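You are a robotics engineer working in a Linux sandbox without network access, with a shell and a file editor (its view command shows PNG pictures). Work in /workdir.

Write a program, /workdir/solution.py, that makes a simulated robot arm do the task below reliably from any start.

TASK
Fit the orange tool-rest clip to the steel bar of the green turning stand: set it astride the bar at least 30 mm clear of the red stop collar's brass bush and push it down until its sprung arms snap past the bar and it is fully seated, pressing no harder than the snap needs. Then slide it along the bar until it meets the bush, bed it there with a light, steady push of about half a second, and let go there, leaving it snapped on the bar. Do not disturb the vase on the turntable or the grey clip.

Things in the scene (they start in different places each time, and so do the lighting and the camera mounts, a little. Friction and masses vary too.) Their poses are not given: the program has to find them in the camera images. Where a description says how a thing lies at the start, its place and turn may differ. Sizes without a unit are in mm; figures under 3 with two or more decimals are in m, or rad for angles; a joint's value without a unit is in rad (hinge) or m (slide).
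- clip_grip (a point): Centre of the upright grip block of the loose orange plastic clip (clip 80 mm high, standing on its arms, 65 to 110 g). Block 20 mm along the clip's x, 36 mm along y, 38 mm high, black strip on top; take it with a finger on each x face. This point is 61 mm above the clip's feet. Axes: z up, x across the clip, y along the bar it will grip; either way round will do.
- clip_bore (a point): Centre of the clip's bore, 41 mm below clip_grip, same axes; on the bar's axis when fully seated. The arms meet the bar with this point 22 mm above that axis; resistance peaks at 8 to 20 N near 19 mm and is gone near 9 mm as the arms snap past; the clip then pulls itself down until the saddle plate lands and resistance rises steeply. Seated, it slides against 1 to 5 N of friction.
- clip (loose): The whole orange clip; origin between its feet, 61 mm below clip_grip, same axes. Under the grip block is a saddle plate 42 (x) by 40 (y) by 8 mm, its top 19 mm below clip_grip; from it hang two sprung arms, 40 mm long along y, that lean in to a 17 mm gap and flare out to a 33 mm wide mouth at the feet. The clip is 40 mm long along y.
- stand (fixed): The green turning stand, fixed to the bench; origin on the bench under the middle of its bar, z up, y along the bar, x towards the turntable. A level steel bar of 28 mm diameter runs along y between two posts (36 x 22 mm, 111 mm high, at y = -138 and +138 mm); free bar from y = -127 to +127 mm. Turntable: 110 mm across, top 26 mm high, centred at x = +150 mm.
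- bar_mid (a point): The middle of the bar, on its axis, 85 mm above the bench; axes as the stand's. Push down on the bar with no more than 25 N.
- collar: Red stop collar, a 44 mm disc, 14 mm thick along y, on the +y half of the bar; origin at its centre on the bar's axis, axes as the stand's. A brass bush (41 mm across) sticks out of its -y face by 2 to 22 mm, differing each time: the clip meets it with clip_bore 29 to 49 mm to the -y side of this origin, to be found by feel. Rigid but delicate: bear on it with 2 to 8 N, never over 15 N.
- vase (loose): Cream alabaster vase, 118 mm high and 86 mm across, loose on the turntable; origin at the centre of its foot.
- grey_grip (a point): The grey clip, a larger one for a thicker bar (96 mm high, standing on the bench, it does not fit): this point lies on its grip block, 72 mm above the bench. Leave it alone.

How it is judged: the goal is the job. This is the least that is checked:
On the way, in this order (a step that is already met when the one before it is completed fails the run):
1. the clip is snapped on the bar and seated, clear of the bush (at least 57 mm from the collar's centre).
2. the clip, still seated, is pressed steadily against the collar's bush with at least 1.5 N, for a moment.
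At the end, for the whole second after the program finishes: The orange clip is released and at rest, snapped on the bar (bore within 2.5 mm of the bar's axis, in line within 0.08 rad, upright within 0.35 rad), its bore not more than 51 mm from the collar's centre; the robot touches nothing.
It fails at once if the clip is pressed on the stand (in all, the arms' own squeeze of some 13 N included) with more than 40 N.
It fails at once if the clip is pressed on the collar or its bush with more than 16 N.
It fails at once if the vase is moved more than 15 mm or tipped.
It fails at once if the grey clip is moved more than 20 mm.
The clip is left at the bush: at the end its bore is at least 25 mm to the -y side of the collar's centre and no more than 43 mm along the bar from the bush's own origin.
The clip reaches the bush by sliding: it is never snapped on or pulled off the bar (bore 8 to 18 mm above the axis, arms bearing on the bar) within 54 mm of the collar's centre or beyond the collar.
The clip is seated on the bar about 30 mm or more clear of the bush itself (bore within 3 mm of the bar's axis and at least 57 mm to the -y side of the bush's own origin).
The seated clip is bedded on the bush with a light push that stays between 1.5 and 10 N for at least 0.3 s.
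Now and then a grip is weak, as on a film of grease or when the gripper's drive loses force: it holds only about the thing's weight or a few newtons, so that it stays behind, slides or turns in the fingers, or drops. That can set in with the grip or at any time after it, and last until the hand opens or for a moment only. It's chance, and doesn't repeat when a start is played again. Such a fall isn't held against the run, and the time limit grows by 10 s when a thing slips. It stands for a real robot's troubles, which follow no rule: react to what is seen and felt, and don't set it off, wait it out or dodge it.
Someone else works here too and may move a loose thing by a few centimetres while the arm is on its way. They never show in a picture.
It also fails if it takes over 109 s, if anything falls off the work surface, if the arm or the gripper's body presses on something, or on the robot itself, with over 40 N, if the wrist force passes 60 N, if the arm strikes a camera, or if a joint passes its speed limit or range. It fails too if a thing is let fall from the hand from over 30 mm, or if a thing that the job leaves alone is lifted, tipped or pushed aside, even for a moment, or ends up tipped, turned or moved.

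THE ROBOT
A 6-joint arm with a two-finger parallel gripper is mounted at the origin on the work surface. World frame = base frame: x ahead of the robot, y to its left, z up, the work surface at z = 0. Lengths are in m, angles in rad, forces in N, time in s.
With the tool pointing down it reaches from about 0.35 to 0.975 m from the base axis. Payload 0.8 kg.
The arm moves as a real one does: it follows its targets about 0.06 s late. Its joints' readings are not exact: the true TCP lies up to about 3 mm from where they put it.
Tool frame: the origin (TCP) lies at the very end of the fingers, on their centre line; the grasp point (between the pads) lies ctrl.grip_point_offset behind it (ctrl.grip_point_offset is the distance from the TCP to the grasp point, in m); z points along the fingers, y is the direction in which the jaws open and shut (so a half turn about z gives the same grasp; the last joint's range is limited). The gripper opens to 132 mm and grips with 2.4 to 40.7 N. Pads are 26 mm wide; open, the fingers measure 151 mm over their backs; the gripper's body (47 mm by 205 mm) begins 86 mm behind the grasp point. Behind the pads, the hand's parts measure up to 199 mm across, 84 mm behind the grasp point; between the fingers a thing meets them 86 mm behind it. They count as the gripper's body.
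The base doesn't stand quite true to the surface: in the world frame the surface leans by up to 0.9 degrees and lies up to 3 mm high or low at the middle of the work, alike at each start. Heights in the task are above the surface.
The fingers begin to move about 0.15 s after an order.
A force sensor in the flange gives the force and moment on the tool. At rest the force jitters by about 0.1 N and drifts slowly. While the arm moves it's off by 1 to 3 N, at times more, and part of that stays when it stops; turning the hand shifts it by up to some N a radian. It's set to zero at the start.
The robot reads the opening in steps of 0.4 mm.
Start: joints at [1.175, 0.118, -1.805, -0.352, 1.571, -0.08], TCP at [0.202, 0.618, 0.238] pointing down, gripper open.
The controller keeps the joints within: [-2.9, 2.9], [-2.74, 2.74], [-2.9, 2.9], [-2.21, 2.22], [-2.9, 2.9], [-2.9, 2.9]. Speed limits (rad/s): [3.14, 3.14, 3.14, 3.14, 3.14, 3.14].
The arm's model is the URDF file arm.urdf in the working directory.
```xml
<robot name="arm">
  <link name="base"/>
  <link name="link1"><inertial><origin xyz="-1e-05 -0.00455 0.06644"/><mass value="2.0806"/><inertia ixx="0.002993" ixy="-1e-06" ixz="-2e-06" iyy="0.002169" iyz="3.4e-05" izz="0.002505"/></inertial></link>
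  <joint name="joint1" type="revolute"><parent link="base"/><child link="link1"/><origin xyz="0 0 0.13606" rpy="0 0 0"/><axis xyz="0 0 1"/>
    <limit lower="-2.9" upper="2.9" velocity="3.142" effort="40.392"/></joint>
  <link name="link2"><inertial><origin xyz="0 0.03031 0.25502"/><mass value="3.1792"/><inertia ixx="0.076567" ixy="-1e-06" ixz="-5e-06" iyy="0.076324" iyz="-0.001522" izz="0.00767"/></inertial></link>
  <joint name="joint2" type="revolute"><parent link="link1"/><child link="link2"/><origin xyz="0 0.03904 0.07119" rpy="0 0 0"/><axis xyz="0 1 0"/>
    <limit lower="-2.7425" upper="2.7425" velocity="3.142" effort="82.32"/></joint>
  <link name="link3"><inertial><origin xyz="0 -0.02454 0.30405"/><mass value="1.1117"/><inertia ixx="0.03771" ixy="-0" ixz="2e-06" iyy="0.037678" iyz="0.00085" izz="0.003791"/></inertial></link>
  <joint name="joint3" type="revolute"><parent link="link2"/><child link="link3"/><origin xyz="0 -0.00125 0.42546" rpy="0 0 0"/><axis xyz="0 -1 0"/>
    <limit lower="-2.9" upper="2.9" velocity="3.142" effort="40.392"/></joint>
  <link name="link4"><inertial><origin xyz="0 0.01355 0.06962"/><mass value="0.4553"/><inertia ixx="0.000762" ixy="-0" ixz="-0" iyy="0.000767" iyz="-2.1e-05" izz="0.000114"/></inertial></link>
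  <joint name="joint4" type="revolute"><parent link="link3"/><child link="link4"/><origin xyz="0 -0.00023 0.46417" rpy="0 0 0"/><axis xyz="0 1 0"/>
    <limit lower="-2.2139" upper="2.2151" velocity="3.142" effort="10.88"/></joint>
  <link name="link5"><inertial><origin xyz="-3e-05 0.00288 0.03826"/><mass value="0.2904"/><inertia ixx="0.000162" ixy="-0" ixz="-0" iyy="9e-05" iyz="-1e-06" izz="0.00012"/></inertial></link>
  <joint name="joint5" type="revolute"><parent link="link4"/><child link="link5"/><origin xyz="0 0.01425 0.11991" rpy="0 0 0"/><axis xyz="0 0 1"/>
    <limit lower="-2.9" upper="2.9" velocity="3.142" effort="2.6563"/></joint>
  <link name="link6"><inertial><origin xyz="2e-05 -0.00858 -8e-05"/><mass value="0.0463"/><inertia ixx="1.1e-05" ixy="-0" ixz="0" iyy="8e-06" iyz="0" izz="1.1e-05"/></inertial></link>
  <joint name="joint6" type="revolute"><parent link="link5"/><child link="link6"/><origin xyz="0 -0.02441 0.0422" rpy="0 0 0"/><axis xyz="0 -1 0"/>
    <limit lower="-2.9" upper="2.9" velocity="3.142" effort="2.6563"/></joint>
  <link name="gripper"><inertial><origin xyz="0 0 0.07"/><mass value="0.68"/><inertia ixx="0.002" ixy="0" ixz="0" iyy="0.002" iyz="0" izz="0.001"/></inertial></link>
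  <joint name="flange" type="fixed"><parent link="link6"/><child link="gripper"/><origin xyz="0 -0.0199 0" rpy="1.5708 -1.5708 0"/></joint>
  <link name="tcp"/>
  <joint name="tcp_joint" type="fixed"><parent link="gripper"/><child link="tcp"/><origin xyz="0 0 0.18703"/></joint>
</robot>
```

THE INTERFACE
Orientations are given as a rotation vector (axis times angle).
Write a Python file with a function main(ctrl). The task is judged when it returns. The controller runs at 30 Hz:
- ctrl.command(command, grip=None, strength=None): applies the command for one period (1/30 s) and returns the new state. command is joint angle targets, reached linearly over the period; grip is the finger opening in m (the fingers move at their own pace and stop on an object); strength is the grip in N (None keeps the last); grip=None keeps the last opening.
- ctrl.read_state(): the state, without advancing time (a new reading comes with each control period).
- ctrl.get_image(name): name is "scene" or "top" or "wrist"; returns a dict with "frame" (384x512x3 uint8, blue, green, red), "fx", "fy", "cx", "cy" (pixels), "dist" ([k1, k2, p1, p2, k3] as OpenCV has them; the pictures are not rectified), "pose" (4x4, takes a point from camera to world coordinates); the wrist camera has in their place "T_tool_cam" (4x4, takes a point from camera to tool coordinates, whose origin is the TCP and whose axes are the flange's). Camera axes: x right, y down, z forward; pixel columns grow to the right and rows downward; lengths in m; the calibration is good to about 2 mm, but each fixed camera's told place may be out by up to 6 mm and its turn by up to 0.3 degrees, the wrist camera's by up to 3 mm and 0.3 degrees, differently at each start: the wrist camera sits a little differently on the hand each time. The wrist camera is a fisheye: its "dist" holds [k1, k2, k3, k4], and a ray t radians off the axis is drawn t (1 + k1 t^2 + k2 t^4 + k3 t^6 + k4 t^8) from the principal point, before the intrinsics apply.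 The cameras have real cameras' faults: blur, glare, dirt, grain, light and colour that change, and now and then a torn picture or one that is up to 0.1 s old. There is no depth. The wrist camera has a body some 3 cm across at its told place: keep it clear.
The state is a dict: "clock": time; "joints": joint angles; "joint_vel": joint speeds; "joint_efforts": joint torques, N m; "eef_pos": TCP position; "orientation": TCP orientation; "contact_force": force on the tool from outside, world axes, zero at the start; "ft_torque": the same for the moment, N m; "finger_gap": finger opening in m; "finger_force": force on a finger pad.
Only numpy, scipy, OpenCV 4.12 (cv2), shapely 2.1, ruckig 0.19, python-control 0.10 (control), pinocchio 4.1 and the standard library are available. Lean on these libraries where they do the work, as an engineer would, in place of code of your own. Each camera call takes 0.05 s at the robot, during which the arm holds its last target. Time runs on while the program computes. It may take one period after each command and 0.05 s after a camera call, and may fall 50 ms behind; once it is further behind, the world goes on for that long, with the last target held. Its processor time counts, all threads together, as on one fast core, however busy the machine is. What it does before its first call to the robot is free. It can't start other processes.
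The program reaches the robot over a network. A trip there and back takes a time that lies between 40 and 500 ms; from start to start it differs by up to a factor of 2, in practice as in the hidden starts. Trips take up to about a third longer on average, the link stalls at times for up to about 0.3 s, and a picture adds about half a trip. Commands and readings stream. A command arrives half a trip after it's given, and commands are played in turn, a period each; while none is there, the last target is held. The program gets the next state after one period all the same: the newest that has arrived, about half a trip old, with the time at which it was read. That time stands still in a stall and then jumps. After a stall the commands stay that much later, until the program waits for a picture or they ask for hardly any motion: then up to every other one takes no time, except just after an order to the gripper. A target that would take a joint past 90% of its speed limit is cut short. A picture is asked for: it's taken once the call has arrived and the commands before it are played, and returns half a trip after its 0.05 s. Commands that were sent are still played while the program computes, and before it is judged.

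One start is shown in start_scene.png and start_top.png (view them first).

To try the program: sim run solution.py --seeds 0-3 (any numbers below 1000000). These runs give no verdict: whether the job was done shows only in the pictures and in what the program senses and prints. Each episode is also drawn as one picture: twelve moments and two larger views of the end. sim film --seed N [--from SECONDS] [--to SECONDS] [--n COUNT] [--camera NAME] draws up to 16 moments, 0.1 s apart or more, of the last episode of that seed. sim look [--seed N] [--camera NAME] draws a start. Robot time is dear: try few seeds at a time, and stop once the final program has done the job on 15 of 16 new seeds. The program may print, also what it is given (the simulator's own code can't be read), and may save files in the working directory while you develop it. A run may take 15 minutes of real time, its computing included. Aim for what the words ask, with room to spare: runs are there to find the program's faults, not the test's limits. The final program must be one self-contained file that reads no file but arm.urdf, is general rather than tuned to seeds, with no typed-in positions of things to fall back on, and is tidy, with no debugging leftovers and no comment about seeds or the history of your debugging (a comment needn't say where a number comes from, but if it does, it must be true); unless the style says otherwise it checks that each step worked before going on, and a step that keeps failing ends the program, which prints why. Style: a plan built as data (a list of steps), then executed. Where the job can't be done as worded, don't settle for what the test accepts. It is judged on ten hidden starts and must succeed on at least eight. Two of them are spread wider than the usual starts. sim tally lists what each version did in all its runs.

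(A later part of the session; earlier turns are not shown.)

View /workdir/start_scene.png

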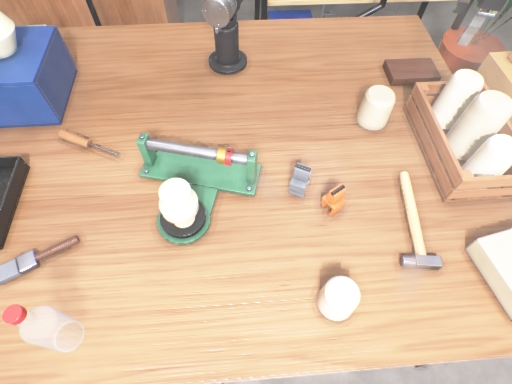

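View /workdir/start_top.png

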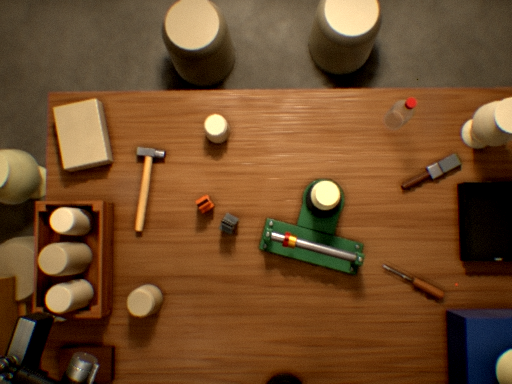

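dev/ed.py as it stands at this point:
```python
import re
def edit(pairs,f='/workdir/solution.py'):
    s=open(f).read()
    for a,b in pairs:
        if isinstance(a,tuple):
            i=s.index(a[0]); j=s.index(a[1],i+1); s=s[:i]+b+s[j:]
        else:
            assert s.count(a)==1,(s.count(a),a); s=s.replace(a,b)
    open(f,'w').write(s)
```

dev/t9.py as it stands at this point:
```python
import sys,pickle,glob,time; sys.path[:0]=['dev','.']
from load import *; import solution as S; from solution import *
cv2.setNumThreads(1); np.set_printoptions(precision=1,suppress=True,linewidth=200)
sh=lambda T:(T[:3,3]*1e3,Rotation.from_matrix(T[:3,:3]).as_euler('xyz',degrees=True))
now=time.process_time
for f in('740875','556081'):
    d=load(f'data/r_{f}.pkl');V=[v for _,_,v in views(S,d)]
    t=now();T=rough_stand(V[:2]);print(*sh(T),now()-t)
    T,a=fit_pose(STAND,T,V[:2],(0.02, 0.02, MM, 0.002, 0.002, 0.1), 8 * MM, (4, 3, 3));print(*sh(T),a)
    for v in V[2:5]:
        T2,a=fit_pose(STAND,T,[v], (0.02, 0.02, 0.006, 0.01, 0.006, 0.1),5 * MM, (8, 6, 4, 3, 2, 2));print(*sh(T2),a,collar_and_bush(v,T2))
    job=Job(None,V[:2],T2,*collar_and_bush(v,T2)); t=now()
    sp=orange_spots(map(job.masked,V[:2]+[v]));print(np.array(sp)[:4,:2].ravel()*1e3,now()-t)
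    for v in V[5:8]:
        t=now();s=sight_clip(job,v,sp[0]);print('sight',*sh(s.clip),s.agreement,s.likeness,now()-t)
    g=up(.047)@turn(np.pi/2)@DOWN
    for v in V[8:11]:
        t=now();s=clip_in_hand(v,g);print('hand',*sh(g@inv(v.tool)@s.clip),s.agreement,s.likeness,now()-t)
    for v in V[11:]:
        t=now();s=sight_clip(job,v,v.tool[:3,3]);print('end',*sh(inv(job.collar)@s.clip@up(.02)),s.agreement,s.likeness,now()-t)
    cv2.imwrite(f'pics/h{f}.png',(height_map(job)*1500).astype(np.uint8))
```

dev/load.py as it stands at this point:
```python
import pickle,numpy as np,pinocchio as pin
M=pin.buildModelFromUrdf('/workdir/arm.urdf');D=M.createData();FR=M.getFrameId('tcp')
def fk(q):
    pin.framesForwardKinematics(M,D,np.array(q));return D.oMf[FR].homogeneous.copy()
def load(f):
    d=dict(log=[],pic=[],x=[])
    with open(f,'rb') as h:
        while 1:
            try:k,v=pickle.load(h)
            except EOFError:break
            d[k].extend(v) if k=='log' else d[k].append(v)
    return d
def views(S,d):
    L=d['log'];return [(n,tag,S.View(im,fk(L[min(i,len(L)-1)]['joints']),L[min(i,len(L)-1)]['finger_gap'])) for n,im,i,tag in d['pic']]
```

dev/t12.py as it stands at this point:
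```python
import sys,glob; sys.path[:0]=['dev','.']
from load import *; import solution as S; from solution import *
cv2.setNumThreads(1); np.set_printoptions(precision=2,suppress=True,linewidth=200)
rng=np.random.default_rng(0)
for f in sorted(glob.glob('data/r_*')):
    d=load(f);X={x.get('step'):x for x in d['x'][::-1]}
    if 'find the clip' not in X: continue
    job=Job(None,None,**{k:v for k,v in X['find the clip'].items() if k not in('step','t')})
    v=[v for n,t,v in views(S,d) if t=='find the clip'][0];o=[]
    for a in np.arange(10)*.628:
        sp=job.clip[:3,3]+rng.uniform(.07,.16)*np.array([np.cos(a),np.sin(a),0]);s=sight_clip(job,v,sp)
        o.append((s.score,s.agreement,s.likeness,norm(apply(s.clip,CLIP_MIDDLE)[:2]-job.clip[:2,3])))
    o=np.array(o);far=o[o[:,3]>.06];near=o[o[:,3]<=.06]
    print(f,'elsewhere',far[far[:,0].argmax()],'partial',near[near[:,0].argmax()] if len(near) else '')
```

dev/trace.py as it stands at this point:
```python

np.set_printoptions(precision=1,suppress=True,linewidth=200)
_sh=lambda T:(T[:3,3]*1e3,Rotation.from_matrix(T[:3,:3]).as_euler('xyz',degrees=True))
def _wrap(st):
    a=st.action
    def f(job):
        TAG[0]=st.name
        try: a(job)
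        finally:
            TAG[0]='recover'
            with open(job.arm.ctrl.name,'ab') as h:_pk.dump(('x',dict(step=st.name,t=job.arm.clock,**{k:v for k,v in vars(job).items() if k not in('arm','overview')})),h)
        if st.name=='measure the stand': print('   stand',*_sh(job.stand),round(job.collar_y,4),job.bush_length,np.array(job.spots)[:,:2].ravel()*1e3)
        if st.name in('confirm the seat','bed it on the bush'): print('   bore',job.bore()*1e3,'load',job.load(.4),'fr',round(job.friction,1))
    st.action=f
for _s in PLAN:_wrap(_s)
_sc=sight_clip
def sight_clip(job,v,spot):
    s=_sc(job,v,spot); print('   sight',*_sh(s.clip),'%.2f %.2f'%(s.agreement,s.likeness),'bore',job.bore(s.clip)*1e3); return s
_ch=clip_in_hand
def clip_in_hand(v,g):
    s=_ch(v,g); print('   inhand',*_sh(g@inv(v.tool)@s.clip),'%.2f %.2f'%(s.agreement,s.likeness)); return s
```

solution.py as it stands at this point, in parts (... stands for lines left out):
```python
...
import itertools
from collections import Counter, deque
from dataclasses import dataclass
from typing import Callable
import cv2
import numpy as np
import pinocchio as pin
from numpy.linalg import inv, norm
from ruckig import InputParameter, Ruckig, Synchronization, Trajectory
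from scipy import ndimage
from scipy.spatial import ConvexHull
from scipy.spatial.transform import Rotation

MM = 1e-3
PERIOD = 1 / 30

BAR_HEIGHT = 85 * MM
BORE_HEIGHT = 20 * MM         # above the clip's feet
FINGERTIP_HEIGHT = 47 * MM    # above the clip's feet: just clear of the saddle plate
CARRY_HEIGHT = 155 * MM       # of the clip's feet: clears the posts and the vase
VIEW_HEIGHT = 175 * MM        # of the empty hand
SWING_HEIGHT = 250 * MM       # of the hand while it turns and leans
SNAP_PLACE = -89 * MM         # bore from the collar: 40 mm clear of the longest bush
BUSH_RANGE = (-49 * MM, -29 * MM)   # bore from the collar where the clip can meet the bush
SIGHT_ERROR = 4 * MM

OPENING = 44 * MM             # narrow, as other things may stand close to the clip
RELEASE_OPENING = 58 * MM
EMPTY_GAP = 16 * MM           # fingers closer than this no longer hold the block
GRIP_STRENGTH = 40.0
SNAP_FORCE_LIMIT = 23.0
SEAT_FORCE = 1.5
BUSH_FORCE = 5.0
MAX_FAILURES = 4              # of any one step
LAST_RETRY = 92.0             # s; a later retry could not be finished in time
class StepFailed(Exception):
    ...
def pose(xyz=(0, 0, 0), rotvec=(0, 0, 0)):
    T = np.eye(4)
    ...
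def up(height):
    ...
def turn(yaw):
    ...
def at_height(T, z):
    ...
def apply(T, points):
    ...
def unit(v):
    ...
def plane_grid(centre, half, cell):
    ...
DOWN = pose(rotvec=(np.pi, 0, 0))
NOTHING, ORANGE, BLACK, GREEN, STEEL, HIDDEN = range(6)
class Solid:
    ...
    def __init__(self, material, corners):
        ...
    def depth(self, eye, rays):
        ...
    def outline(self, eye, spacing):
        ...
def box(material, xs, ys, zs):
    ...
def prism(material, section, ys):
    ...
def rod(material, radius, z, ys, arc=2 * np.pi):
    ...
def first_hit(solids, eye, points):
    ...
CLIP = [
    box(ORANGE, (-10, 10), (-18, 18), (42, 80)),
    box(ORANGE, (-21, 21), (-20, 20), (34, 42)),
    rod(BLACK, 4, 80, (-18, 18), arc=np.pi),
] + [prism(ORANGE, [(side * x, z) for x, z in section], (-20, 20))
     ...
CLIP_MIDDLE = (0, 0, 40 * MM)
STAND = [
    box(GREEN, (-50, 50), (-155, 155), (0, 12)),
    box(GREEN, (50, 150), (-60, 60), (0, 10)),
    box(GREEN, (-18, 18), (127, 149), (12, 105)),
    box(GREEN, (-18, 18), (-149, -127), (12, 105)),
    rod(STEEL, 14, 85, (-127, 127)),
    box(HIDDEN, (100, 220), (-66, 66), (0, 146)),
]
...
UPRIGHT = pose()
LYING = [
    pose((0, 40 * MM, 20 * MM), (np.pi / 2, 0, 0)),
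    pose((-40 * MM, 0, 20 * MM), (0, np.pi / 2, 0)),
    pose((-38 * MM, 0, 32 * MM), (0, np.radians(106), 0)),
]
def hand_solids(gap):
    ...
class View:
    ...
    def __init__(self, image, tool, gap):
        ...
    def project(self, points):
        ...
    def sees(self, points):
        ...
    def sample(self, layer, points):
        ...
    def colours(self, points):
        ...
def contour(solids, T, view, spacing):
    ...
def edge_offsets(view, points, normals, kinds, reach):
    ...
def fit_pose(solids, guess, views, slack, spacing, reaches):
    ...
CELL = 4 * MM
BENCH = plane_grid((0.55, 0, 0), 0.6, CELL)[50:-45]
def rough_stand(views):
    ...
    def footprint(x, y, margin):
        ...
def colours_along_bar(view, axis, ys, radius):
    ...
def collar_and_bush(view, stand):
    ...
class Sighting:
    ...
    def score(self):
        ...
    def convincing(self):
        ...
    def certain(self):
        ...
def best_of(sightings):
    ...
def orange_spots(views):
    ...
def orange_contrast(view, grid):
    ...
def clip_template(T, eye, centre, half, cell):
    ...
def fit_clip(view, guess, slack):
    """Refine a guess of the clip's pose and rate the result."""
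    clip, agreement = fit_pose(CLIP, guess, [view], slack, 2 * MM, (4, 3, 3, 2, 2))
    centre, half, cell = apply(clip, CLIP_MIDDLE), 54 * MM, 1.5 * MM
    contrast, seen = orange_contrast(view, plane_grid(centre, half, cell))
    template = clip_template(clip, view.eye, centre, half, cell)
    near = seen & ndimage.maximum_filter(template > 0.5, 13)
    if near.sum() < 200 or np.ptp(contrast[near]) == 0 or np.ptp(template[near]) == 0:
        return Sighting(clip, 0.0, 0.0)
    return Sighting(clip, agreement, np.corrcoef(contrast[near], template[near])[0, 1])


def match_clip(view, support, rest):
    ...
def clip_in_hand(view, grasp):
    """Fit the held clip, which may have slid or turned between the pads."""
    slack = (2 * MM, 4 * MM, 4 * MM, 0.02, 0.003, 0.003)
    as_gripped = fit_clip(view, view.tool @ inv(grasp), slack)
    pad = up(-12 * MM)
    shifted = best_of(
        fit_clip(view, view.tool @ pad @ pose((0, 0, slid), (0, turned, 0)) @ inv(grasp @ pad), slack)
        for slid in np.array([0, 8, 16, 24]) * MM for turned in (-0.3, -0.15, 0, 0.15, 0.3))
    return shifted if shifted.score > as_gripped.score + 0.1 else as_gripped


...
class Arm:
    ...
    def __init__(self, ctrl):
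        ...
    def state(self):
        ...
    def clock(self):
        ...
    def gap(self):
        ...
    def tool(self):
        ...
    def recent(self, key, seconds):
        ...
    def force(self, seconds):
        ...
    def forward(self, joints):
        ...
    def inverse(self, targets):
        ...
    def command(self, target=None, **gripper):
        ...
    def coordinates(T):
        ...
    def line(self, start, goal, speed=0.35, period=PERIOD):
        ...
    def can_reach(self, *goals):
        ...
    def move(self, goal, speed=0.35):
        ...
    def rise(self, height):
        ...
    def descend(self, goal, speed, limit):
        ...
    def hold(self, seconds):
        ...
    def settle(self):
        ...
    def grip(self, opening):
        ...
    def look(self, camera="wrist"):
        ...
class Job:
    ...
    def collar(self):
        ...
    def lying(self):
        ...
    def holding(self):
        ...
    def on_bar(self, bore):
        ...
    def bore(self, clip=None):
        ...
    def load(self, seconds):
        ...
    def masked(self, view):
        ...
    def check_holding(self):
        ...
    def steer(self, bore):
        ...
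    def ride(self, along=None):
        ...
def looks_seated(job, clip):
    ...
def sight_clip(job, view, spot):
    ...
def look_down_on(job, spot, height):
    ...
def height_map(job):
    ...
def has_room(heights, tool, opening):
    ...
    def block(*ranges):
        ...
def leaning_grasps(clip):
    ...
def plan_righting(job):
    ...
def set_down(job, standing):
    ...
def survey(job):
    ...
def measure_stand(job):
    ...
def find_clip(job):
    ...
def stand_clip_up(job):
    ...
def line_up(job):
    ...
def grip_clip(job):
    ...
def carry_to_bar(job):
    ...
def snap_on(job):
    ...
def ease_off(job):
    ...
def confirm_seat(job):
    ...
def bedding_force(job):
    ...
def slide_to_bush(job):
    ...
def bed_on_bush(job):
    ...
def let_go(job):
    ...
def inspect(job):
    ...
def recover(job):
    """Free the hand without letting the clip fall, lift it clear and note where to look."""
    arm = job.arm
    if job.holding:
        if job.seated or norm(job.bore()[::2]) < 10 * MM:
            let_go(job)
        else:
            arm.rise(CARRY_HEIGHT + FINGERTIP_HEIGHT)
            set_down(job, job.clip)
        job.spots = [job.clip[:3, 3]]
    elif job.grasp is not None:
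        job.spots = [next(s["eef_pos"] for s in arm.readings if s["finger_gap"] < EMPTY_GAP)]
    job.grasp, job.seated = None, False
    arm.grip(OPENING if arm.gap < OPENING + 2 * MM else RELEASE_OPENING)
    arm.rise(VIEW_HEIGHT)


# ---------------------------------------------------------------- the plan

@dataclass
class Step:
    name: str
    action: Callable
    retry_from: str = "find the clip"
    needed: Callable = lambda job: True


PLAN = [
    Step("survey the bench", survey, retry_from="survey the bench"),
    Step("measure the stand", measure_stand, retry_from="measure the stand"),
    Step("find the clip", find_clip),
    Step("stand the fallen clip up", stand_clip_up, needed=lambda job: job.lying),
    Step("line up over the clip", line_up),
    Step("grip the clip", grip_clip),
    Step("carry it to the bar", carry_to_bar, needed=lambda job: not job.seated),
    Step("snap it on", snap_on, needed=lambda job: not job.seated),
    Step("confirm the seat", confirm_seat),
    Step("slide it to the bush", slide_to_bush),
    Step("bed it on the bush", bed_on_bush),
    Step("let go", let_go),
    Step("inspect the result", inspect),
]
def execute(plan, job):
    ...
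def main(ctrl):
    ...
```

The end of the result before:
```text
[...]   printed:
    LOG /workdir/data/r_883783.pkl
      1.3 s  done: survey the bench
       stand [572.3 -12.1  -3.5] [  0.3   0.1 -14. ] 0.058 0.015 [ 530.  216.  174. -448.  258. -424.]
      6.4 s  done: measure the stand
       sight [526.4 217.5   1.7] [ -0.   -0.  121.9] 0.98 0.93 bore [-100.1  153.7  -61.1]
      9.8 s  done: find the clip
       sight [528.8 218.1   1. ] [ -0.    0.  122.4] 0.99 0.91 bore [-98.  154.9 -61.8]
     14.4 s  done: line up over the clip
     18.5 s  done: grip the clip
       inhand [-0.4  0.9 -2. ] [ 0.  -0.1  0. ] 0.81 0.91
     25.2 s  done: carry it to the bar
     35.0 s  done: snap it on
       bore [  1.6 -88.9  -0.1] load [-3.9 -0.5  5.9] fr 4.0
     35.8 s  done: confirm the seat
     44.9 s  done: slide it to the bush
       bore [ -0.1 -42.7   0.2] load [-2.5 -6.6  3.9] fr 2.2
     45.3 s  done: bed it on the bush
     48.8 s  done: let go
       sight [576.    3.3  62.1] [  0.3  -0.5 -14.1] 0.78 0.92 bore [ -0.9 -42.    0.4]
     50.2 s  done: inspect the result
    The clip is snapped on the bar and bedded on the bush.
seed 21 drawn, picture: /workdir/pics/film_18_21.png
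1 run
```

```bash
cd /workdir; cat > dev/e8.py <<'E'
from ed import edit
edit([
('''    return Sighting(clip, agreement, np.corrcoef(contrast[near], template[near])[0, 1])
''','''    likeness = np.corrcoef(contrast[near], template[near])[0, 1]
    # Wood beside the green stand also stands out as orange, but no more so than other wood.
    body, rest = seen & (template > 0.5), seen & (template == 0)
    if not (body.any() and rest.any()
            and np.median(contrast[body]) > np.percentile(contrast[rest], 90) + 0.1):
        likeness -= 0.25
    return Sighting(clip, agreement, likeness)
'''),
])
E
python3 dev/e8.py; OMP_NUM_THREADS=1 python3 dev/t12.py; OMP_NUM_THREADS=1 python3 dev/t9.py | grep -e sight -e hand -e end | cut -c1-100; cat > dev/t13.py <<'E'
import sys,glob; sys.path[:0]=['dev','.']
from load import *; import solution as S; from solution import *
cv2.setNumThreads(1)
for f in sorted(glob.glob('data/r_*')):
    d=load(f);X={x.get('step'):x for x in d['x']};o=[]
    for st in('find the clip','line up over the clip','inspect the result'):
        if st not in X: continue
        job=Job(None,None,**{k:v for k,v in X[st].items() if k not in('step','t')})
        s=sight_clip(job,[v for n,t,v in views(S,d) if t==st][-1],apply(job.clip,CLIP_MIDDLE));o.append('%.2f %.2f'%(s.agreement,s.likeness))
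    print(f,o)
E
OMP_NUM_THREADS=1 python3 dev/t13.py
```

```bash
cd /workdir; sed -n '/what is known of the job/,$p' solution.py; awk 'length>100' solution.py; python3 -m pyflakes solution.py; wc -l solution.py
```

```text
data/r_547706.pkl elsewhere [1.02 0.84 0.18 0.1 ] partial [1.05 0.47 0.58 0.02]
data/r_581521.pkl elsewhere [0.83 0.57 0.26 0.18] partial [1.96 0.99 0.97 0.  ]
data/r_634200.pkl elsewhere [0.98 0.75 0.24 0.16] partial [1.2  0.61 0.59 0.01]
data/r_659886.pkl elsewhere [0.84 0.61 0.23 0.17] partial [1.09 0.58 0.51 0.02]
data/r_668470.pkl elsewhere [0.99 0.55 0.45 0.16] partial [0.87 0.45 0.42 0.02]
data/r_668478.pkl elsewhere [0.9  0.63 0.27 0.09] partial [1.93 0.96 0.96 0.  ]
data/r_674174.pkl elsewhere [1.03 0.66 0.37 0.14] partial [1.08 0.61 0.47 0.02]
data/r_809342.pkl elsewhere [0.92 0.66 0.26 0.11] partial 
data/r_883783.pkl elsewhere [0.82 0.63 0.19 0.12] partial 
data/r_942826.pkl elsewhere [0.93 0.61 0.32 0.2 ] partial [0.81 0.59 0.22 0.02]
sight [645.6 164.4  -1. ] [ -0.1  -0.1 166.6] 0.9691358024691358 0.6928895068553026 0.05449638000000
sight [644.8 164.1  -1.9] [ -0.   -0.  165.4] 0.9558011049723757 0.8520919211012712 0.05171869999999
sight [644.8 164.   -1.3] [  0.1   0.  167.2] 0.8947368421052632 0.8953341498980859 0.05372229000000
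hand [ 1.2 -0.7  1.4] [-0.4 -0.  -0. ] 0.9591836734693877 0.5824579330583716 0.5020614600000002
hand [ 1.1 -0.1  2.4] [-0.3 -0.  -0. ] 0.7040816326530612 0.5835539166403101 0.5060385199999999
hand [1.2 0.  4. ] [ 0.1 -0.  -0. ] 0.5151515151515151 0.4714423926651271 0.5034634200000001
end [ -1.3 -48.2   0.4] [ 0.  -0.4  0.1] 1.0 0.9003219236750808 0.3921510289999999
end [ -0.  -47.9   2.7] [ 0.  -0.6  0.1] 0.9927007299270073 0.6303684551011028 0.8173457600000003
sight [467.4 115.2   1.5] [-0.  -0.  65.6] 1.0 0.9800997756068115 0.06529744000000015
sight [468.8 118.5   0.5] [ 0.  -0.  66.4] 1.0 0.9625295645377396 0.06258081999999998
sight [468.2 118.5  -1.5] [ 0.1 -0.  66.3] 0.9325153374233128 0.906678512129845 0.06173460999999936
hand [ -2.3  -3.1 -12.1] [-0.6 -0.  -0. ] 0.9401709401709402 0.8447368496619614 0.5373839299999998
hand [-1.8 -0.8 -4.4] [0.2 0.  0. ] 0.7477477477477478 0.8165156846377882 0.5496059999999998
hand [-1.4 -8.8  0.5] [-7.6  0.   0. ] 0.7391304347826086 0.6963794470990485 0.512655659
end [ -0.1 -38.5   0.4] [-0.   0.4  0. ] 0.9333333333333333 0.8777531859899074 0.39215271999999946
end [ -0.4 -38.2   0.7] [-0.   3.2  0.1] 1.0 0.9251109370688055 0.38632660999999935
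data/r_547706.pkl ['0.94 0.97', '0.98 0.97', '0.99 0.91']
data/r_556081.pkl []
data/r_581521.pkl ['0.99 0.97', '1.00 0.97', '0.99 0.91']
data/r_634200.pkl ['1.00 0.97', '1.00 0.98', '0.99 0.90']
data/r_659886.pkl ['0.99 0.97', '0.99 0.98', '0.98 0.89']
data/r_668470.pkl ['0.87 0.88', '0.82 0.88', '0.95 0.91']
data/r_668478.pkl ['0.98 0.96', '0.95 0.97', '0.99 0.91']
data/r_674174.pkl ['1.00 0.98', '0.98 0.97', '0.99 0.91']
data/r_740875.pkl []
data/r_809342.pkl ['1.00 0.98', '1.00 0.98', '1.00 0.92']
data/r_883783.pkl ['0.98 0.93', '0.99 0.91', '0.78 0.92']
data/r_942826.pkl ['1.00 0.89', '0.99 0.90', '0.99 0.89']
```

```text
# ---------------------------------------------------------------- what is known of the job

@dataclass
class Job:
    arm: Arm
    overview: list = None       # fixed cameras' views
    stand: np.ndarray = None
    collar_y: float = None
    bush_length: float = None   # as seen; the contact itself is found by feel
    facing: np.ndarray = None   # tool axes in the axes of the stand or of the gripped clip
    spots: list = None          # where to look first when the clip has to be found
    clip: np.ndarray = None     # where the clip was last seen or left
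    grasp: np.ndarray = None    # the tool in the clip's frame while it is held
    zero: np.ndarray = None     # force reading with nothing touching
    seated: bool = False
    friction: float = 4.0       # of the seated clip on the bar; measured while sliding
    retries: int = 0

    @property
    def collar(self):
        return self.stand @ pose((0, self.collar_y, BAR_HEIGHT))

    @property
    def lying(self):
        return self.clip[2, 2] < 0.7

    @property
    def holding(self):
        return self.grasp is not None and self.arm.gap >= EMPTY_GAP

    def on_bar(self, bore):
        """Pose of the upright clip with its bore at a point of the collar's frame."""
        return self.collar @ pose(bore) @ up(-BORE_HEIGHT)

    def bore(self, clip=None):
        """The bore in the collar's frame; by default, that of the held clip."""
        clip = self.arm.tool @ inv(self.grasp) if clip is None else clip
        return (inv(self.collar) @ clip @ up(BORE_HEIGHT))[:3, 3]

    def load(self, seconds):
        """Force on the clip in the stand's axes."""
        return (self.arm.force(seconds) - self.zero) @ self.stand[:3, :3]

    def masked(self, view):
        """The view without the collar and the bush, whose colours are close to the clip's."""
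        parts = [rod(HIDDEN, 24, 0, (-7 - self.bush_length / MM, 9))]
        view.masks[1:] = [(self.collar, parts)]
        return view

    def check_holding(self):
        if not self.holding:
            raise StepFailed("the clip has slipped out of the fingers")

    def steer(self, bore):
        self.check_holding()
        self.arm.command(self.on_bar(bore) @ self.grasp)

    def ride(self, along=None):
        """One period on the bar: aim at a place along it and yield to every other load.

        The joint servos integrate their error, so aiming a little beyond the measured
        position, the way the load pushes, lets the load die away without hunting.
        """
        aim = self.bore(self.arm.target @ inv(self.grasp))
        give = np.array([0.3, 0.9, 0.3]) * MM * (self.load(0.15) - (0, 0, SEAT_FORCE))
        aim += 0.1 * (self.bore() + give - aim)
        if along is not None:
            aim[1] = along
        self.steer(aim)


def looks_seated(job, clip):
    x, _, z = job.bore(clip)
    return abs(x) < 4 * MM and abs(z) < 8 * MM and abs(clip[:3, 1] @ job.stand[:3, 1]) > 0.99


def sight_clip(job, view, spot):
    """Best sighting of the loose clip near a spot, however it rests there."""
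    view = job.masked(view)
    x, y, _ = apply(inv(job.stand), spot)
    supports = [0.0]
    if -0.07 < x < 0.2 and abs(y) < 0.17:
        supports.append(job.stand[2, 3] + 12 * MM)
    sightings = [match_clip(view, np.r_[spot[:2], z], UPRIGHT) for z in supports]
    if abs(x) < 0.05 and abs(y) < 0.13:
        slack = (1.5 * MM, 10 * MM, 3 * MM, 0.004, 0.03, 0.01)
        for height in (0, 22 * MM):
            support = job.on_bar((0, y - job.collar_y, height))[:3, 3]
            along = job.bore(match_clip(view, support, UPRIGHT).clip)[1]
            sightings += [fit_clip(view, job.collar @ pose((0, along, 0), (0, roll, 0))
                                   @ up(height - BORE_HEIGHT), slack) for roll in (-0.2, 0, 0.2)]
    if not best_of(sightings).certain:
        sightings += [match_clip(view, np.r_[spot[:2], z], rest) for z in supports for rest in LYING]
    return best_of(sightings)


def look_down_on(job, spot, height):
    """Take a wrist picture from above a spot; None if the arm cannot get there.

    The viewpoint changes from try to try, in case dirt on the lens hides the spot.
    """
    arm, back = job.arm, (40 * MM, 75 * MM, 5 * MM)[job.retries % 3]
    usual = np.arctan2(*(job.stand @ job.facing)[1::-1, 0])
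    for yaw in (usual, np.arctan2(spot[1], spot[0]) + np.pi / 2):
        tool = pose((*spot[:2], height), (0, 0, yaw)) @ pose((-back, 0, 0)) @ DOWN
        if norm(tool[:2, 3]) > 0.3 and arm.can_reach(tool):
            arm.rise(VIEW_HEIGHT)
            arm.move(tool)
            arm.settle()
            return arm.look()
    return None


# ---------------------------------------------------------------- room for a leaning hand

def height_map(job):
    """Heights over BENCH: the stand by its model, anything else not wood-coloured as tall."""
    local = apply(inv(job.stand), BENCH)
    foreign = np.ones(BENCH.shape[:2], bool)
    for view in job.overview:
        orange = view.sample(view.orange, BENCH)
        foreign &= orange < 0.55 * np.median(orange[view.sees(BENCH)])
    heights = np.zeros(foreign.shape)
    fittings = [box(HIDDEN, (-22, 22), (y - 14, y + 14), (0, 113))
                for y in (-138, 138, job.collar_y / MM - 7)]
    for solid in STAND + fittings:
        low, high = solid.corners.min(axis=0), solid.corners.max(axis=0)
        covered = np.all((local > low)[..., :2] & (local < high)[..., :2], axis=-1)
        heights[covered] = np.maximum(heights[covered], high[2] + job.stand[2, 3])
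    foreign &= ndimage.maximum_filter(heights, 7) == 0
    heights[ndimage.binary_opening(foreign, iterations=2)] = 0.11
    return ndimage.maximum_filter(heights, 3)


def has_room(heights, tool, opening):
    """Whether the fingers, body, camera and wrist stay above everything under them."""
    def block(*ranges):
        return np.array(list(itertools.product(
            *(np.linspace(low, high, int((high - low) / 15) + 2) for low, high in ranges)))) * MM

    half = opening / MM / 2
    parts = [(block((-13, 13), (-half - 10, half + 10), (-30, 0)), -4 * MM),
             (block((-16, 16), (-half - 24, half + 24), (-97, -45)), 5 * MM),
             (block((-24, 24), (-103, 103), (-187, -97)), 6 * MM),
             (block((50, 88), (-8, 32), (-187, -150)), 10 * MM),
             (block((-45, 45), (-45, 45), (-270, -187)), 15 * MM)]
    for points, margin in parts:
        points = apply(tool, points)
        cells = (points - BENCH[0, 0])[:, :2].T / CELL
        if np.any(points[:, 2] < ndimage.map_coordinates(heights, cells, order=0) + margin):
            return False
    return True


def leaning_grasps(clip):
    """Grasps of a lying clip's block with the hand leaning towards its top, and their widths."""
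    top = unit(clip[:3, 2] * (1, 1, 0))
    width = 20 * MM if abs(clip[2, 1]) > 0.7 else 36 * MM
    block = pose(apply(clip, (0, 0, 63 * MM)), (0, 0, np.arctan2(top[1], top[0])))
    support = min(apply(clip, solid.corners)[:, 2].min() for solid in CLIP)
    for lean, flip in itertools.product(np.radians([45, 55, 35, 27, 18, 9, 1]), (0, np.pi)):
        tool = block @ pose(rotvec=(0, lean, 0)) @ turn(flip) @ DOWN @ up(9 * MM)
        lowest = support + 13 * MM * np.sin(lean) + 5 * MM
        yield at_height(tool, max(tool[2, 3], lowest)), width


def plan_righting(job):
    """A grasp of the lying clip and a free place where that grasp can stand it up."""
    heights = height_map(job)
    room = ndimage.distance_transform_edt(heights == 0)[::10, ::10] * CELL
    places = BENCH[::10, ::10]
    places = places[(room > 0.09) & (np.abs(norm(places, axis=-1) - 0.55) < 0.15)]
    places = sorted(places, key=lambda place: norm(place - job.clip[:3, 3]))[:25]
    for pick, width in leaning_grasps(job.clip):
        grasp = inv(job.clip) @ pick
        above = at_height(pick, SWING_HEIGHT)
        if grasp[2, 2] > 0 or not has_room(heights, pick, width + 20 * MM):
            continue
        if not job.arm.can_reach(above, pick):
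            continue
        lean_yaw = np.arctan2(-grasp[1, 2], -grasp[0, 2])
        for place, swing in itertools.product(places, (0, 0.5, -0.5, 0.9, -0.9, 1.2, -1.2)):
            standing = pose(place, (0, 0, np.arctan2(place[1], place[0]) + swing - lean_yaw))
            put = standing @ grasp
            if has_room(heights, put, width + 20 * MM) and job.arm.can_reach(
                    above, at_height(put, SWING_HEIGHT), put):
                return pick, width, standing
    raise StepFailed("the clip has fallen where the hand has no room to stand it up")


def set_down(job, standing):
    """Stand the held clip on the bench by feel and let go of it."""
    arm, put = job.arm, standing @ job.grasp
    arm.move(at_height(put, arm.target[2, 3]))
    arm.move(up(12 * MM) @ put, 0.25)
    arm.settle()
    arm.descend(up(-10 * MM) @ put, 0.008, 2.0)
    arm.grip(RELEASE_OPENING)
    job.clip, job.grasp = standing, None


# ---------------------------------------------------------------- the steps

def survey(job):
    job.overview = [job.arm.look("top"), job.arm.look("scene")]
    job.stand, agreement = fit_pose(STAND, rough_stand(job.overview), job.overview,
                                    (0.02, 0.02, MM, 0.002, 0.002, 0.1), 8 * MM, (4, 3, 3))
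    if agreement < 0.3:
        raise StepFailed("the green stand is not seen on the bench")


def measure_stand(job):
    arm = job.arm
    for side in (1, -1):
        job.facing = turn(side * np.pi / 2) @ DOWN
        ends = [job.stand @ pose((0, y, 0.14)) @ job.facing for y in (0.1, -0.1)]
        if arm.can_reach(*ends):
            break
    arm.command(grip=0.1)
    arm.move(job.stand @ pose((0, -side * 0.06, VIEW_HEIGHT)) @ job.facing)
    arm.settle()
    view = arm.look()
    stand, agreement = fit_pose(STAND, job.stand, [view], (0.02, 0.02, 0.006, 0.01, 0.006, 0.1),
                                5 * MM, (8, 6, 4, 3, 2, 2))
    if agreement < 0.55:
        raise StepFailed("the stand's model does not fit the wrist picture")
    job.stand = stand
    job.collar_y, job.bush_length = collar_and_bush(view, stand)
    job.spots = orange_spots(map(job.masked, job.overview + [view]))


def find_clip(job):
    arm = job.arm
    if not job.spots:
        last_seen = arm.target if job.clip is None else job.clip
        near = (last_seen[:3, 3] + job.stand[:3, 3]) / 2
        bearing, distance = np.arctan2(near[1], near[0]), max(norm(near[:2]) - 0.2, 0.35)
        arm.rise(VIEW_HEIGHT)
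        arm.move(turn(bearing) @ pose((distance, 0, 0.25)) @ DOWN)
        job.overview = [arm.look("top"), arm.look("scene")]
        job.spots = orange_spots(map(job.masked, job.overview + [arm.look()]))
    while job.spots:
        spot = job.spots.pop(0)
        view = look_down_on(job, spot, VIEW_HEIGHT)
        if view is None:
            continue
        sighting = sight_clip(job, view, spot)
        if not sighting.certain:
            others = [s for s in orange_spots([job.masked(view)]) if norm((s - spot)[:2]) < 0.15]
            sighting = best_of([sighting] + [sight_clip(job, view, other) for other in others])
        if sighting.convincing:
            job.clip, job.seated, job.spots = sighting.clip, looks_seated(job, sighting.clip), []
            return
    raise StepFailed("the orange clip is not seen")


def stand_clip_up(job):
    arm = job.arm
    pick, width, standing = plan_righting(job)
    arm.command(grip=width + 20 * MM)
    arm.move(at_height(pick, SWING_HEIGHT))
    arm.move(up(40 * MM) @ pick)
    arm.settle()
    if not arm.descend(pick, 0.03, 6.0):
        raise StepFailed("the fingers met something on the way down to the fallen clip")
    arm.grip(0)
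    if abs(arm.gap - width) > 6 * MM:
        raise StepFailed("the fingers did not close on the fallen clip")
    job.grasp = inv(job.clip) @ pick
    arm.rise(SWING_HEIGHT)
    job.check_holding()
    set_down(job, standing)
    arm.rise(SWING_HEIGHT)


def line_up(job):
    """Hover over the clip until a fresh picture shows it between the fingers."""
    arm = job.arm
    arm.command(grip=OPENING)
    hover = up(FINGERTIP_HEIGHT + 55 * MM) @ job.facing
    ways = sorted((job.clip, job.clip @ turn(np.pi)), key=lambda T: -T[:3, 1] @ job.stand[:3, 1])
    in_range = all(arm.can_reach(ways[0] @ turn(spare) @ hover) for spare in (-0.15, 0, 0.15))
    job.clip = ways[0] if in_range else ways[1]
    for aside in (0, -20 * MM, 20 * MM):
        tool = job.clip @ hover @ pose((aside, 0, 0))
        arm.move(at_height(tool, max(tool[2, 3], 0.125)))
        arm.settle()
        sighting = sight_clip(job, arm.look(), job.clip[:3, 3])
        if not sighting.convincing or sighting.clip[2, 2] < 0.7:
            continue
        clip = sighting.clip @ turn(0 if sighting.clip[:3, 1] @ job.clip[:3, 1] > 0 else np.pi)
        change, job.clip = inv(job.clip) @ clip, clip
        if norm(change[:2, 3]) < 8 * MM and abs(change[0, 1]) < 0.15:
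            return
    raise StepFailed("the clip is not seen standing still under the hand")


def grip_clip(job):
    arm = job.arm
    job.spots = [job.clip[:3, 3]]
    grasp = up(FINGERTIP_HEIGHT) @ job.facing
    arm.move(job.clip @ up(42 * MM) @ grasp)
    if not arm.descend(job.clip @ grasp, 0.04, 7.0):
        raise StepFailed("the fingers met something on the way down to the clip")
    arm.hold(0.2)
    job.zero = arm.force(0.3)
    arm.grip(0)
    if abs(arm.gap - 20 * MM) > 2 * MM:
        raise StepFailed(f"the fingers stopped {arm.gap / MM:.0f} mm apart, not on the grip block")
    if arm.state["finger_force"] < GRIP_STRENGTH / 3:
        raise StepFailed("the grip is weak")
    job.grasp = grasp
    if job.seated:
        arm.move(job.on_bar(job.bore()) @ grasp, 0.02)


def carry_to_bar(job):
    arm = job.arm
    arm.rise(CARRY_HEIGHT + FINGERTIP_HEIGHT)
    job.check_holding()
    over = job.on_bar((0, SNAP_PLACE, 52 * MM)) @ job.grasp
    arm.move(at_height(over, arm.target[2, 3]))
    job.check_holding()
    arm.move(over)
    arm.settle()
    job.zero = arm.force(0.2)
    view = arm.look()
    job.check_holding()
    stand, agreement = fit_pose(STAND, job.stand, [view], (3 * MM, MM, MM, 0.001, 0.001, 0.002),
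                                5 * MM, (3, 2, 2))
    if agreement > 0.5:
        job.stand = stand
    sighting = clip_in_hand(view, job.grasp)
    if sighting.agreement > 0.5:
        job.grasp = inv(sighting.clip) @ view.tool


def snap_on(job):
    """Feed the clip down through the snap and stop as soon as the saddle lands."""
    arm, height = job.arm, 31 * MM
    arm.move(job.on_bar((0, SNAP_PLACE, height)) @ job.grasp, 0.04)
    arm.settle()
    arm.hold(0.2)
    if norm(job.load(0.3)) < 3:
        job.zero = arm.force(0.3)
    peak, peak_height = 0.0, height
    # A weak grip lets the fingers slide down to the saddle before they push.
    lowest = FINGERTIP_HEIGHT - job.grasp[2, 3] - 15 * MM
    while height > lowest:
        across, _, resistance = job.load(0.1)
        reached = job.bore()[2]
        stopped = np.ptp(arm.recent("eef_pos", 0.2)[:, 2]) < 0.4 * MM
        if peak > 4 and peak_height - reached > 13 * MM and resistance > 0.5 and stopped:
            job.grasp, job.seated = up(reached) @ job.grasp, True
            return
        if resistance > SNAP_FORCE_LIMIT:
            raise StepFailed("the clip does not snap on within the force allowed")
        if resistance > peak + 0.5:
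            peak, peak_height = resistance, reached
        landing = height < 4 * MM or (peak > 4 and peak_height - height > 15 * MM)
        height -= (2 * MM if landing else 6 * MM) * PERIOD
        job.steer((0.2 * MM * across, SNAP_PLACE, height))
    raise StepFailed("no snap and landing were felt")


def ease_off(job):
    """Let the load on the seated clip die away."""
    until = job.arm.clock + 2.5
    while job.holding and job.arm.clock < until:
        if np.all(np.abs(job.load(0.15)) < (2.5, 1.2, 3.5)):
            return
        job.ride()


def confirm_seat(job):
    until = job.arm.clock + 0.8
    while job.arm.clock < until:
        job.ride()
    x, _, z = job.bore()
    if abs(x) > 8 * MM or z > 3 * MM:
        raise StepFailed("the clip does not stay down on the bar")


def bedding_force(job):
    """Friction takes between none and all of its share, so allow for half of it."""
    return BUSH_FORCE + job.friction / 2


def slide_to_bush(job):
    """Slide, measuring friction where no bush can be, until the push rises well above it."""
    start = aim = job.bore()[1]
    sliding = deque(maxlen=45)
    while True:
        along, push = job.bore()[1], -job.load(0.2)[1]
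        if start + 5 * MM < along < BUSH_RANGE[0] - 2 * MM:
            sliding.append(push)
            job.friction = float(np.clip(np.median(sliding), 1, 5))
        if along > BUSH_RANGE[0] - SIGHT_ERROR and push > bedding_force(job) - 0.5:
            return
        if along > BUSH_RANGE[1] + SIGHT_ERROR:
            raise StepFailed("the bush was not felt: the clip slides in the fingers")
        if push > 10 or aim - along > 30 * MM:
            raise StepFailed("the clip sticks on the bar")
        aim += (12 * MM if aim < BUSH_RANGE[0] - 8 * MM else 3.5 * MM) * PERIOD
        job.ride(aim)


def bed_on_bush(job):
    """Hold the push steady with the clip standing still; the link's delay adds to the time."""
    arm = job.arm
    aim = job.bore(arm.target @ inv(job.grasp))[1]
    started = steady_since = arm.clock
    place = job.bore()[1]
    while arm.clock - steady_since < 0.4:
        along, shortfall = job.bore()[1], bedding_force(job) + job.load(0.2)[1]
        if arm.clock - started > 4 or along > BUSH_RANGE[1] + SIGHT_ERROR:
            raise StepFailed("the push on the bush does not hold steady")
        if abs(shortfall) > 1.2 or abs(along - place) > 0.4 * MM:
            steady_since, place = arm.clock, along
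            aim += np.clip(shortfall, -3, 3) * MM * PERIOD
        job.ride(aim)


def let_go(job):
    """Unload the arm first, or it would spring forward as the fingers open."""
    arm = job.arm
    ease_off(job)
    job.clip = arm.tool @ inv(job.grasp)
    arm.grip(RELEASE_OPENING)
    if arm.gap < OPENING:
        raise StepFailed("the fingers did not open")
    job.grasp = None
    arm.rise(VIEW_HEIGHT)


def inspect(job):
    job.spots = [job.clip[:3, 3]]
    job.arm.settle()
    for _ in range(2):
        sighting = sight_clip(job, job.arm.look(), job.clip[:3, 3])
        short = -27 * MM - job.bush_length - job.bore(sighting.clip)[1]
        if sighting.convincing and looks_seated(job, sighting.clip) and short < SIGHT_ERROR:
            return
    raise StepFailed("the clip is not seen seated against the bush")


def recover(job):
    """Free the hand without letting the clip fall, lift it clear and note where to look."""
    arm = job.arm
    if job.holding:
        if job.seated or norm(job.bore()[::2]) < 10 * MM:
            let_go(job)
        else:
            arm.rise(CARRY_HEIGHT + FINGERTIP_HEIGHT)
            set_down(job, job.clip)
        job.spots = [job.clip[:3, 3]]
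    elif job.grasp is not None:
        job.spots = [next(s["eef_pos"] for s in arm.readings if s["finger_gap"] < EMPTY_GAP)]
    job.grasp, job.seated = None, False
    arm.grip(OPENING if arm.gap < OPENING + 2 * MM else RELEASE_OPENING)
    arm.rise(VIEW_HEIGHT)


# ---------------------------------------------------------------- the plan

@dataclass
class Step:
    name: str
    action: Callable
    retry_from: str = "find the clip"
    needed: Callable = lambda job: True


PLAN = [
    Step("survey the bench", survey, retry_from="survey the bench"),
    Step("measure the stand", measure_stand, retry_from="measure the stand"),
    Step("find the clip", find_clip),
    Step("stand the fallen clip up", stand_clip_up, needed=lambda job: job.lying),
    Step("line up over the clip", line_up),
    Step("grip the clip", grip_clip),
    Step("carry it to the bar", carry_to_bar, needed=lambda job: not job.seated),
    Step("snap it on", snap_on, needed=lambda job: not job.seated),
    Step("confirm the seat", confirm_seat),
    Step("slide it to the bush", slide_to_bush),
    Step("bed it on the bush", bed_on_bush),
    Step("let go", let_go),
    Step("inspect the result", inspect),
]


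def execute(plan, job):
    names = [step.name for step in plan]
    failures = Counter()
    index = 0
    while index < len(plan):
        step = plan[index]
        try:
            if step.needed(job):
                step.action(job)
                print(f"{job.arm.clock:5.1f} s  done: {step.name}")
            index += 1
        except StepFailed as failure:
            print(f"{job.arm.clock:5.1f} s  failed: {step.name}: {failure}")
            failures[step.name] += 1
            job.retries += 1
            recover(job)
            if failures[step.name] >= MAX_FAILURES:
                raise StepFailed(f"'{step.name}' keeps failing: {failure}") from failure
            if job.arm.clock > LAST_RETRY:
                raise StepFailed(f"no time is left to retry '{step.name}': {failure}") from failure
            index = names.index(step.retry_from)


def main(ctrl):
    cv2.setNumThreads(1)
    try:
        execute(PLAN, Job(Arm(ctrl)))
        print("The clip is snapped on the bar and bedded on the bush.")
    except StepFailed as failure:
        print(f"Stopped: {failure}")
        clear = np.all([first_hit(solids, apply(inv(T), self.eye), apply(inv(T), points))[0] == NOTHING
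        _, score, _, (j, i) = cv2.minMaxLoc(cv2.matchTemplate(contrast, template, cv2.TM_CCOEFF_NORMED))
        fit_clip(view, view.tool @ pad @ pose((0, 0, slid), (0, turned, 0)) @ inv(grasp @ pad), slack)
        sightings += [match_clip(view, np.r_[spot[:2], z], rest) for z in supports for rest in LYING]
1132 solution.py
```

```bash
cd /workdir; cat > dev/e9.py <<'E'
from ed import edit
edit([
('''        clear = np.all([first_hit(solids, apply(inv(T), self.eye), apply(inv(T), points))[0] == NOTHING
                        for T, solids in self.masks], axis=0)
''','''        hits = [first_hit(solids, apply(inv(T), self.eye), apply(inv(T), points))[0]
                for T, solids in self.masks]
        clear = np.all(np.array(hits) == NOTHING, axis=0)
'''),
('''        _, score, _, (j, i) = cv2.minMaxLoc(cv2.matchTemplate(contrast, template, cv2.TM_CCOEFF_NORMED))
''','''        scores = cv2.matchTemplate(contrast, template, cv2.TM_CCOEFF_NORMED)
        _, score, _, (j, i) = cv2.minMaxLoc(scores)
'''),
(('    shifted = best_of(','    return shifted'),'''    slips = [pad @ pose((0, 0, slid * MM), (0, turned, 0)) @ inv(pad)
             for slid in (0, 8, 16, 24) for turned in (-0.3, -0.15, 0, 0.15, 0.3)]
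    shifted = best_of(fit_clip(view, view.tool @ slip @ inv(grasp), slack) for slip in slips)
'''),
('''rest) for z in supports for rest in LYING]''','''rest)
                      for z in supports for rest in LYING]'''),
("def look_down_on(job, spot, height):","def look_down_on(job, spot):"),
("pose((*spot[:2], height), (0, 0, yaw))","pose((*spot[:2], VIEW_HEIGHT), (0, 0, yaw))"),
("look_down_on(job, spot, VIEW_HEIGHT)","look_down_on(job, spot)"),
("pose((distance, 0, 0.25))","pose((distance, 0, SWING_HEIGHT))"),
("max(tool[2, 3], 0.125)","max(tool[2, 3], HOVER_HEIGHT)"),
("VIEW_HEIGHT = 175","HOVER_HEIGHT = 125 * MM       # of the hand over the clip: clears the posts\nVIEW_HEIGHT = 175"),
("BAR_HEIGHT = 85 * MM\n","BAR_HEIGHT = 85 * MM\nTURNTABLE = (150 * MM, 0, 0)  # in the stand's frame\n"),
('''    grasp = up(FINGERTIP_HEIGHT) @ job.facing
    arm.move(job.clip @ up(42''','''    grasp = up(FINGERTIP_HEIGHT) @ job.facing
    if not job.seated and norm(apply(job.stand, TURNTABLE) - job.clip[:3, 3]) < 0.16:
        grasp = up(10 * MM) @ grasp     # keeps the gripper's body above the vase
    arm.move(job.clip @ up(42'''),
('''up(reached) @ job.grasp, True
            return
''','''up(reached) @ job.grasp, True
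            return f"the snap took {peak:.0f} N"
'''),
('''    x, _, z = job.bore()
    if abs(x) > 8 * MM or z > 3 * MM:
        raise StepFailed("the clip does not stay down on the bar")
''','''    x, y, z = job.bore()
    if abs(x) > 8 * MM or z > 3 * MM:
        raise StepFailed("the clip does not stay down on the bar")
    return f"{job.gap_to_bush(y) / MM:.0f} mm clear of the bush"
'''),
('''    def load(self, seconds):''','''    def gap_to_bush(self, along):
        """Room between the bush, as seen, and a clip with its bore at a place along the bar."""
        return -27 * MM - self.bush_length - along

    def load(self, seconds):'''),
('''* MM * PERIOD
        job.ride(aim)
''','''* MM * PERIOD
        job.ride(aim)
    return f"pushed with {-job.load(0.4)[1]:.1f} N, of which friction takes up to {job.friction:.1f}"
'''.replace("of which friction takes up to {job.friction:.1f}","sliding friction {job.friction:.1f} N")),
(('        short = -27','    raise StepFailed("the clip is not seen seated'),'''        gap = job.gap_to_bush(job.bore(sighting.clip)[1])
        lean = np.arccos(min(sighting.clip[:3, 2] @ job.stand[:3, 2], 1))
        in_place = looks_seated(job, sighting.clip) and gap < SIGHT_ERROR and lean < 0.25
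        if sighting.convincing and in_place:
            return f"seen {gap / MM:.1f} mm from the bush, leaning {lean:.2f} rad"
'''),
('''class Step:
    name: str
''','''class Step:
    """An action raises StepFailed if it did not work, and may return a note on how it went."""
    name: str
'''),
('''                step.action(job)
                print(f"{job.arm.clock:5.1f} s  done: {step.name}")
''','''                note = step.action(job)
                print(f"{job.arm.clock:5.1f} s  done: {step.name}" + (f" ({note})" if note else ""))
'''),
])
E
python3 dev/e9.py; sed -i 's/        try: a(job)/        try: r=a(job)/; s/^    st.action=f/        return r\n    st.action=f/' dev/trace.py; awk 'length>100' solution.py; python3 -m pyflakes solution.py; sim run solution.py --seeds 100-103 | grep -v -E "done: (survey|measure|line up|grip the|carry|slide|let go)"
```

```text
seed 100: ran (46.88 s, 1.51 s of it while the program computed)
  peaks (forces smoothed over 0.04 s; joint_speed as a share of its limit): {'wrist_N': 7.8, 'joint_speed': 0.3}
  printed:
      9.1 s  done: find the clip
     30.5 s  done: snap it on (the snap took 7 N)
     31.3 s  done: confirm the seat (48 mm clear of the bush)
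     41.0 s  done: bed it on the bush (pushed with 6.4 N, sliding friction 2.7 N)
     45.1 s  done: inspect the result (seen 0.7 mm from the bush, leaning 0.00 rad)
    The clip is snapped on the bar and bedded on the bush.
seed 101: ran (51.3 s, 1.58 s of it while the program computed)
  peaks (forces smoothed over 0.04 s; joint_speed as a share of its limit): {'wrist_N': 9.1, 'joint_speed': 0.67}
  printed:
     12.4 s  done: find the clip
     35.4 s  done: snap it on (the snap took 10 N)
     36.2 s  done: confirm the seat (44 mm clear of the bush)
     43.5 s  done: bed it on the bush (pushed with 7.0 N, sliding friction 3.1 N)
     49.4 s  done: inspect the result (seen 1.0 mm from the bush, leaning 0.00 rad)
    The clip is snapped on the bar and bedded on the bush.
seed 102: ran (48.68 s, 1.53 s of it while the program computed)
  peaks (forces smoothed over 0.04 s; joint_speed as a share of its limit): {'wrist_N': 10.02, 'joint_speed': 0.48}; upsets: ['clip was moved 26 mm at 8.4 s']
  printed:
      9.9 s  done: find the clip
     29.8 s  done: snap it on (the snap took 10 N)
     30.6 s  done: confirm the seat (49 mm clear of the bush)
     41.7 s  done: bed it on the bush (pushed with 7.0 N, sliding friction 3.5 N)
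     46.9 s  done: inspect the result (seen 0.8 mm from the bush, leaning 0.00 rad)
    The clip is snapped on the bar and bedded on the bush.
seed 103: ran (49.73 s, 1.48 s of it while the program computed)
  peaks (forces smoothed over 0.04 s; joint_speed as a share of its limit): {'wrist_N': 10.1, 'joint_speed': 0.48}; upsets: ['clip was moved 18 mm at 3.5 s']
  printed:
      9.4 s  done: find the clip
     31.5 s  done: snap it on (the snap took 10 N)
     32.3 s  done: confirm the seat (54 mm clear of the bush)
     43.5 s  done: bed it on the bush (pushed with 7.0 N, sliding friction 3.1 N)
     47.9 s  done: inspect the result (seen 1.0 mm from the bush, leaning 0.00 rad)
    The clip is snapped on the bar and bedded on the bush.
seed 100 drawn, picture: /workdir/pics/film_22_100.png
seed 101 drawn, picture: /workdir/pics/film_22_101.png
seed 102 drawn, picture: /workdir/pics/film_22_102.png
seed 103 drawn, picture: /workdir/pics/film_22_103.png
4 run
```

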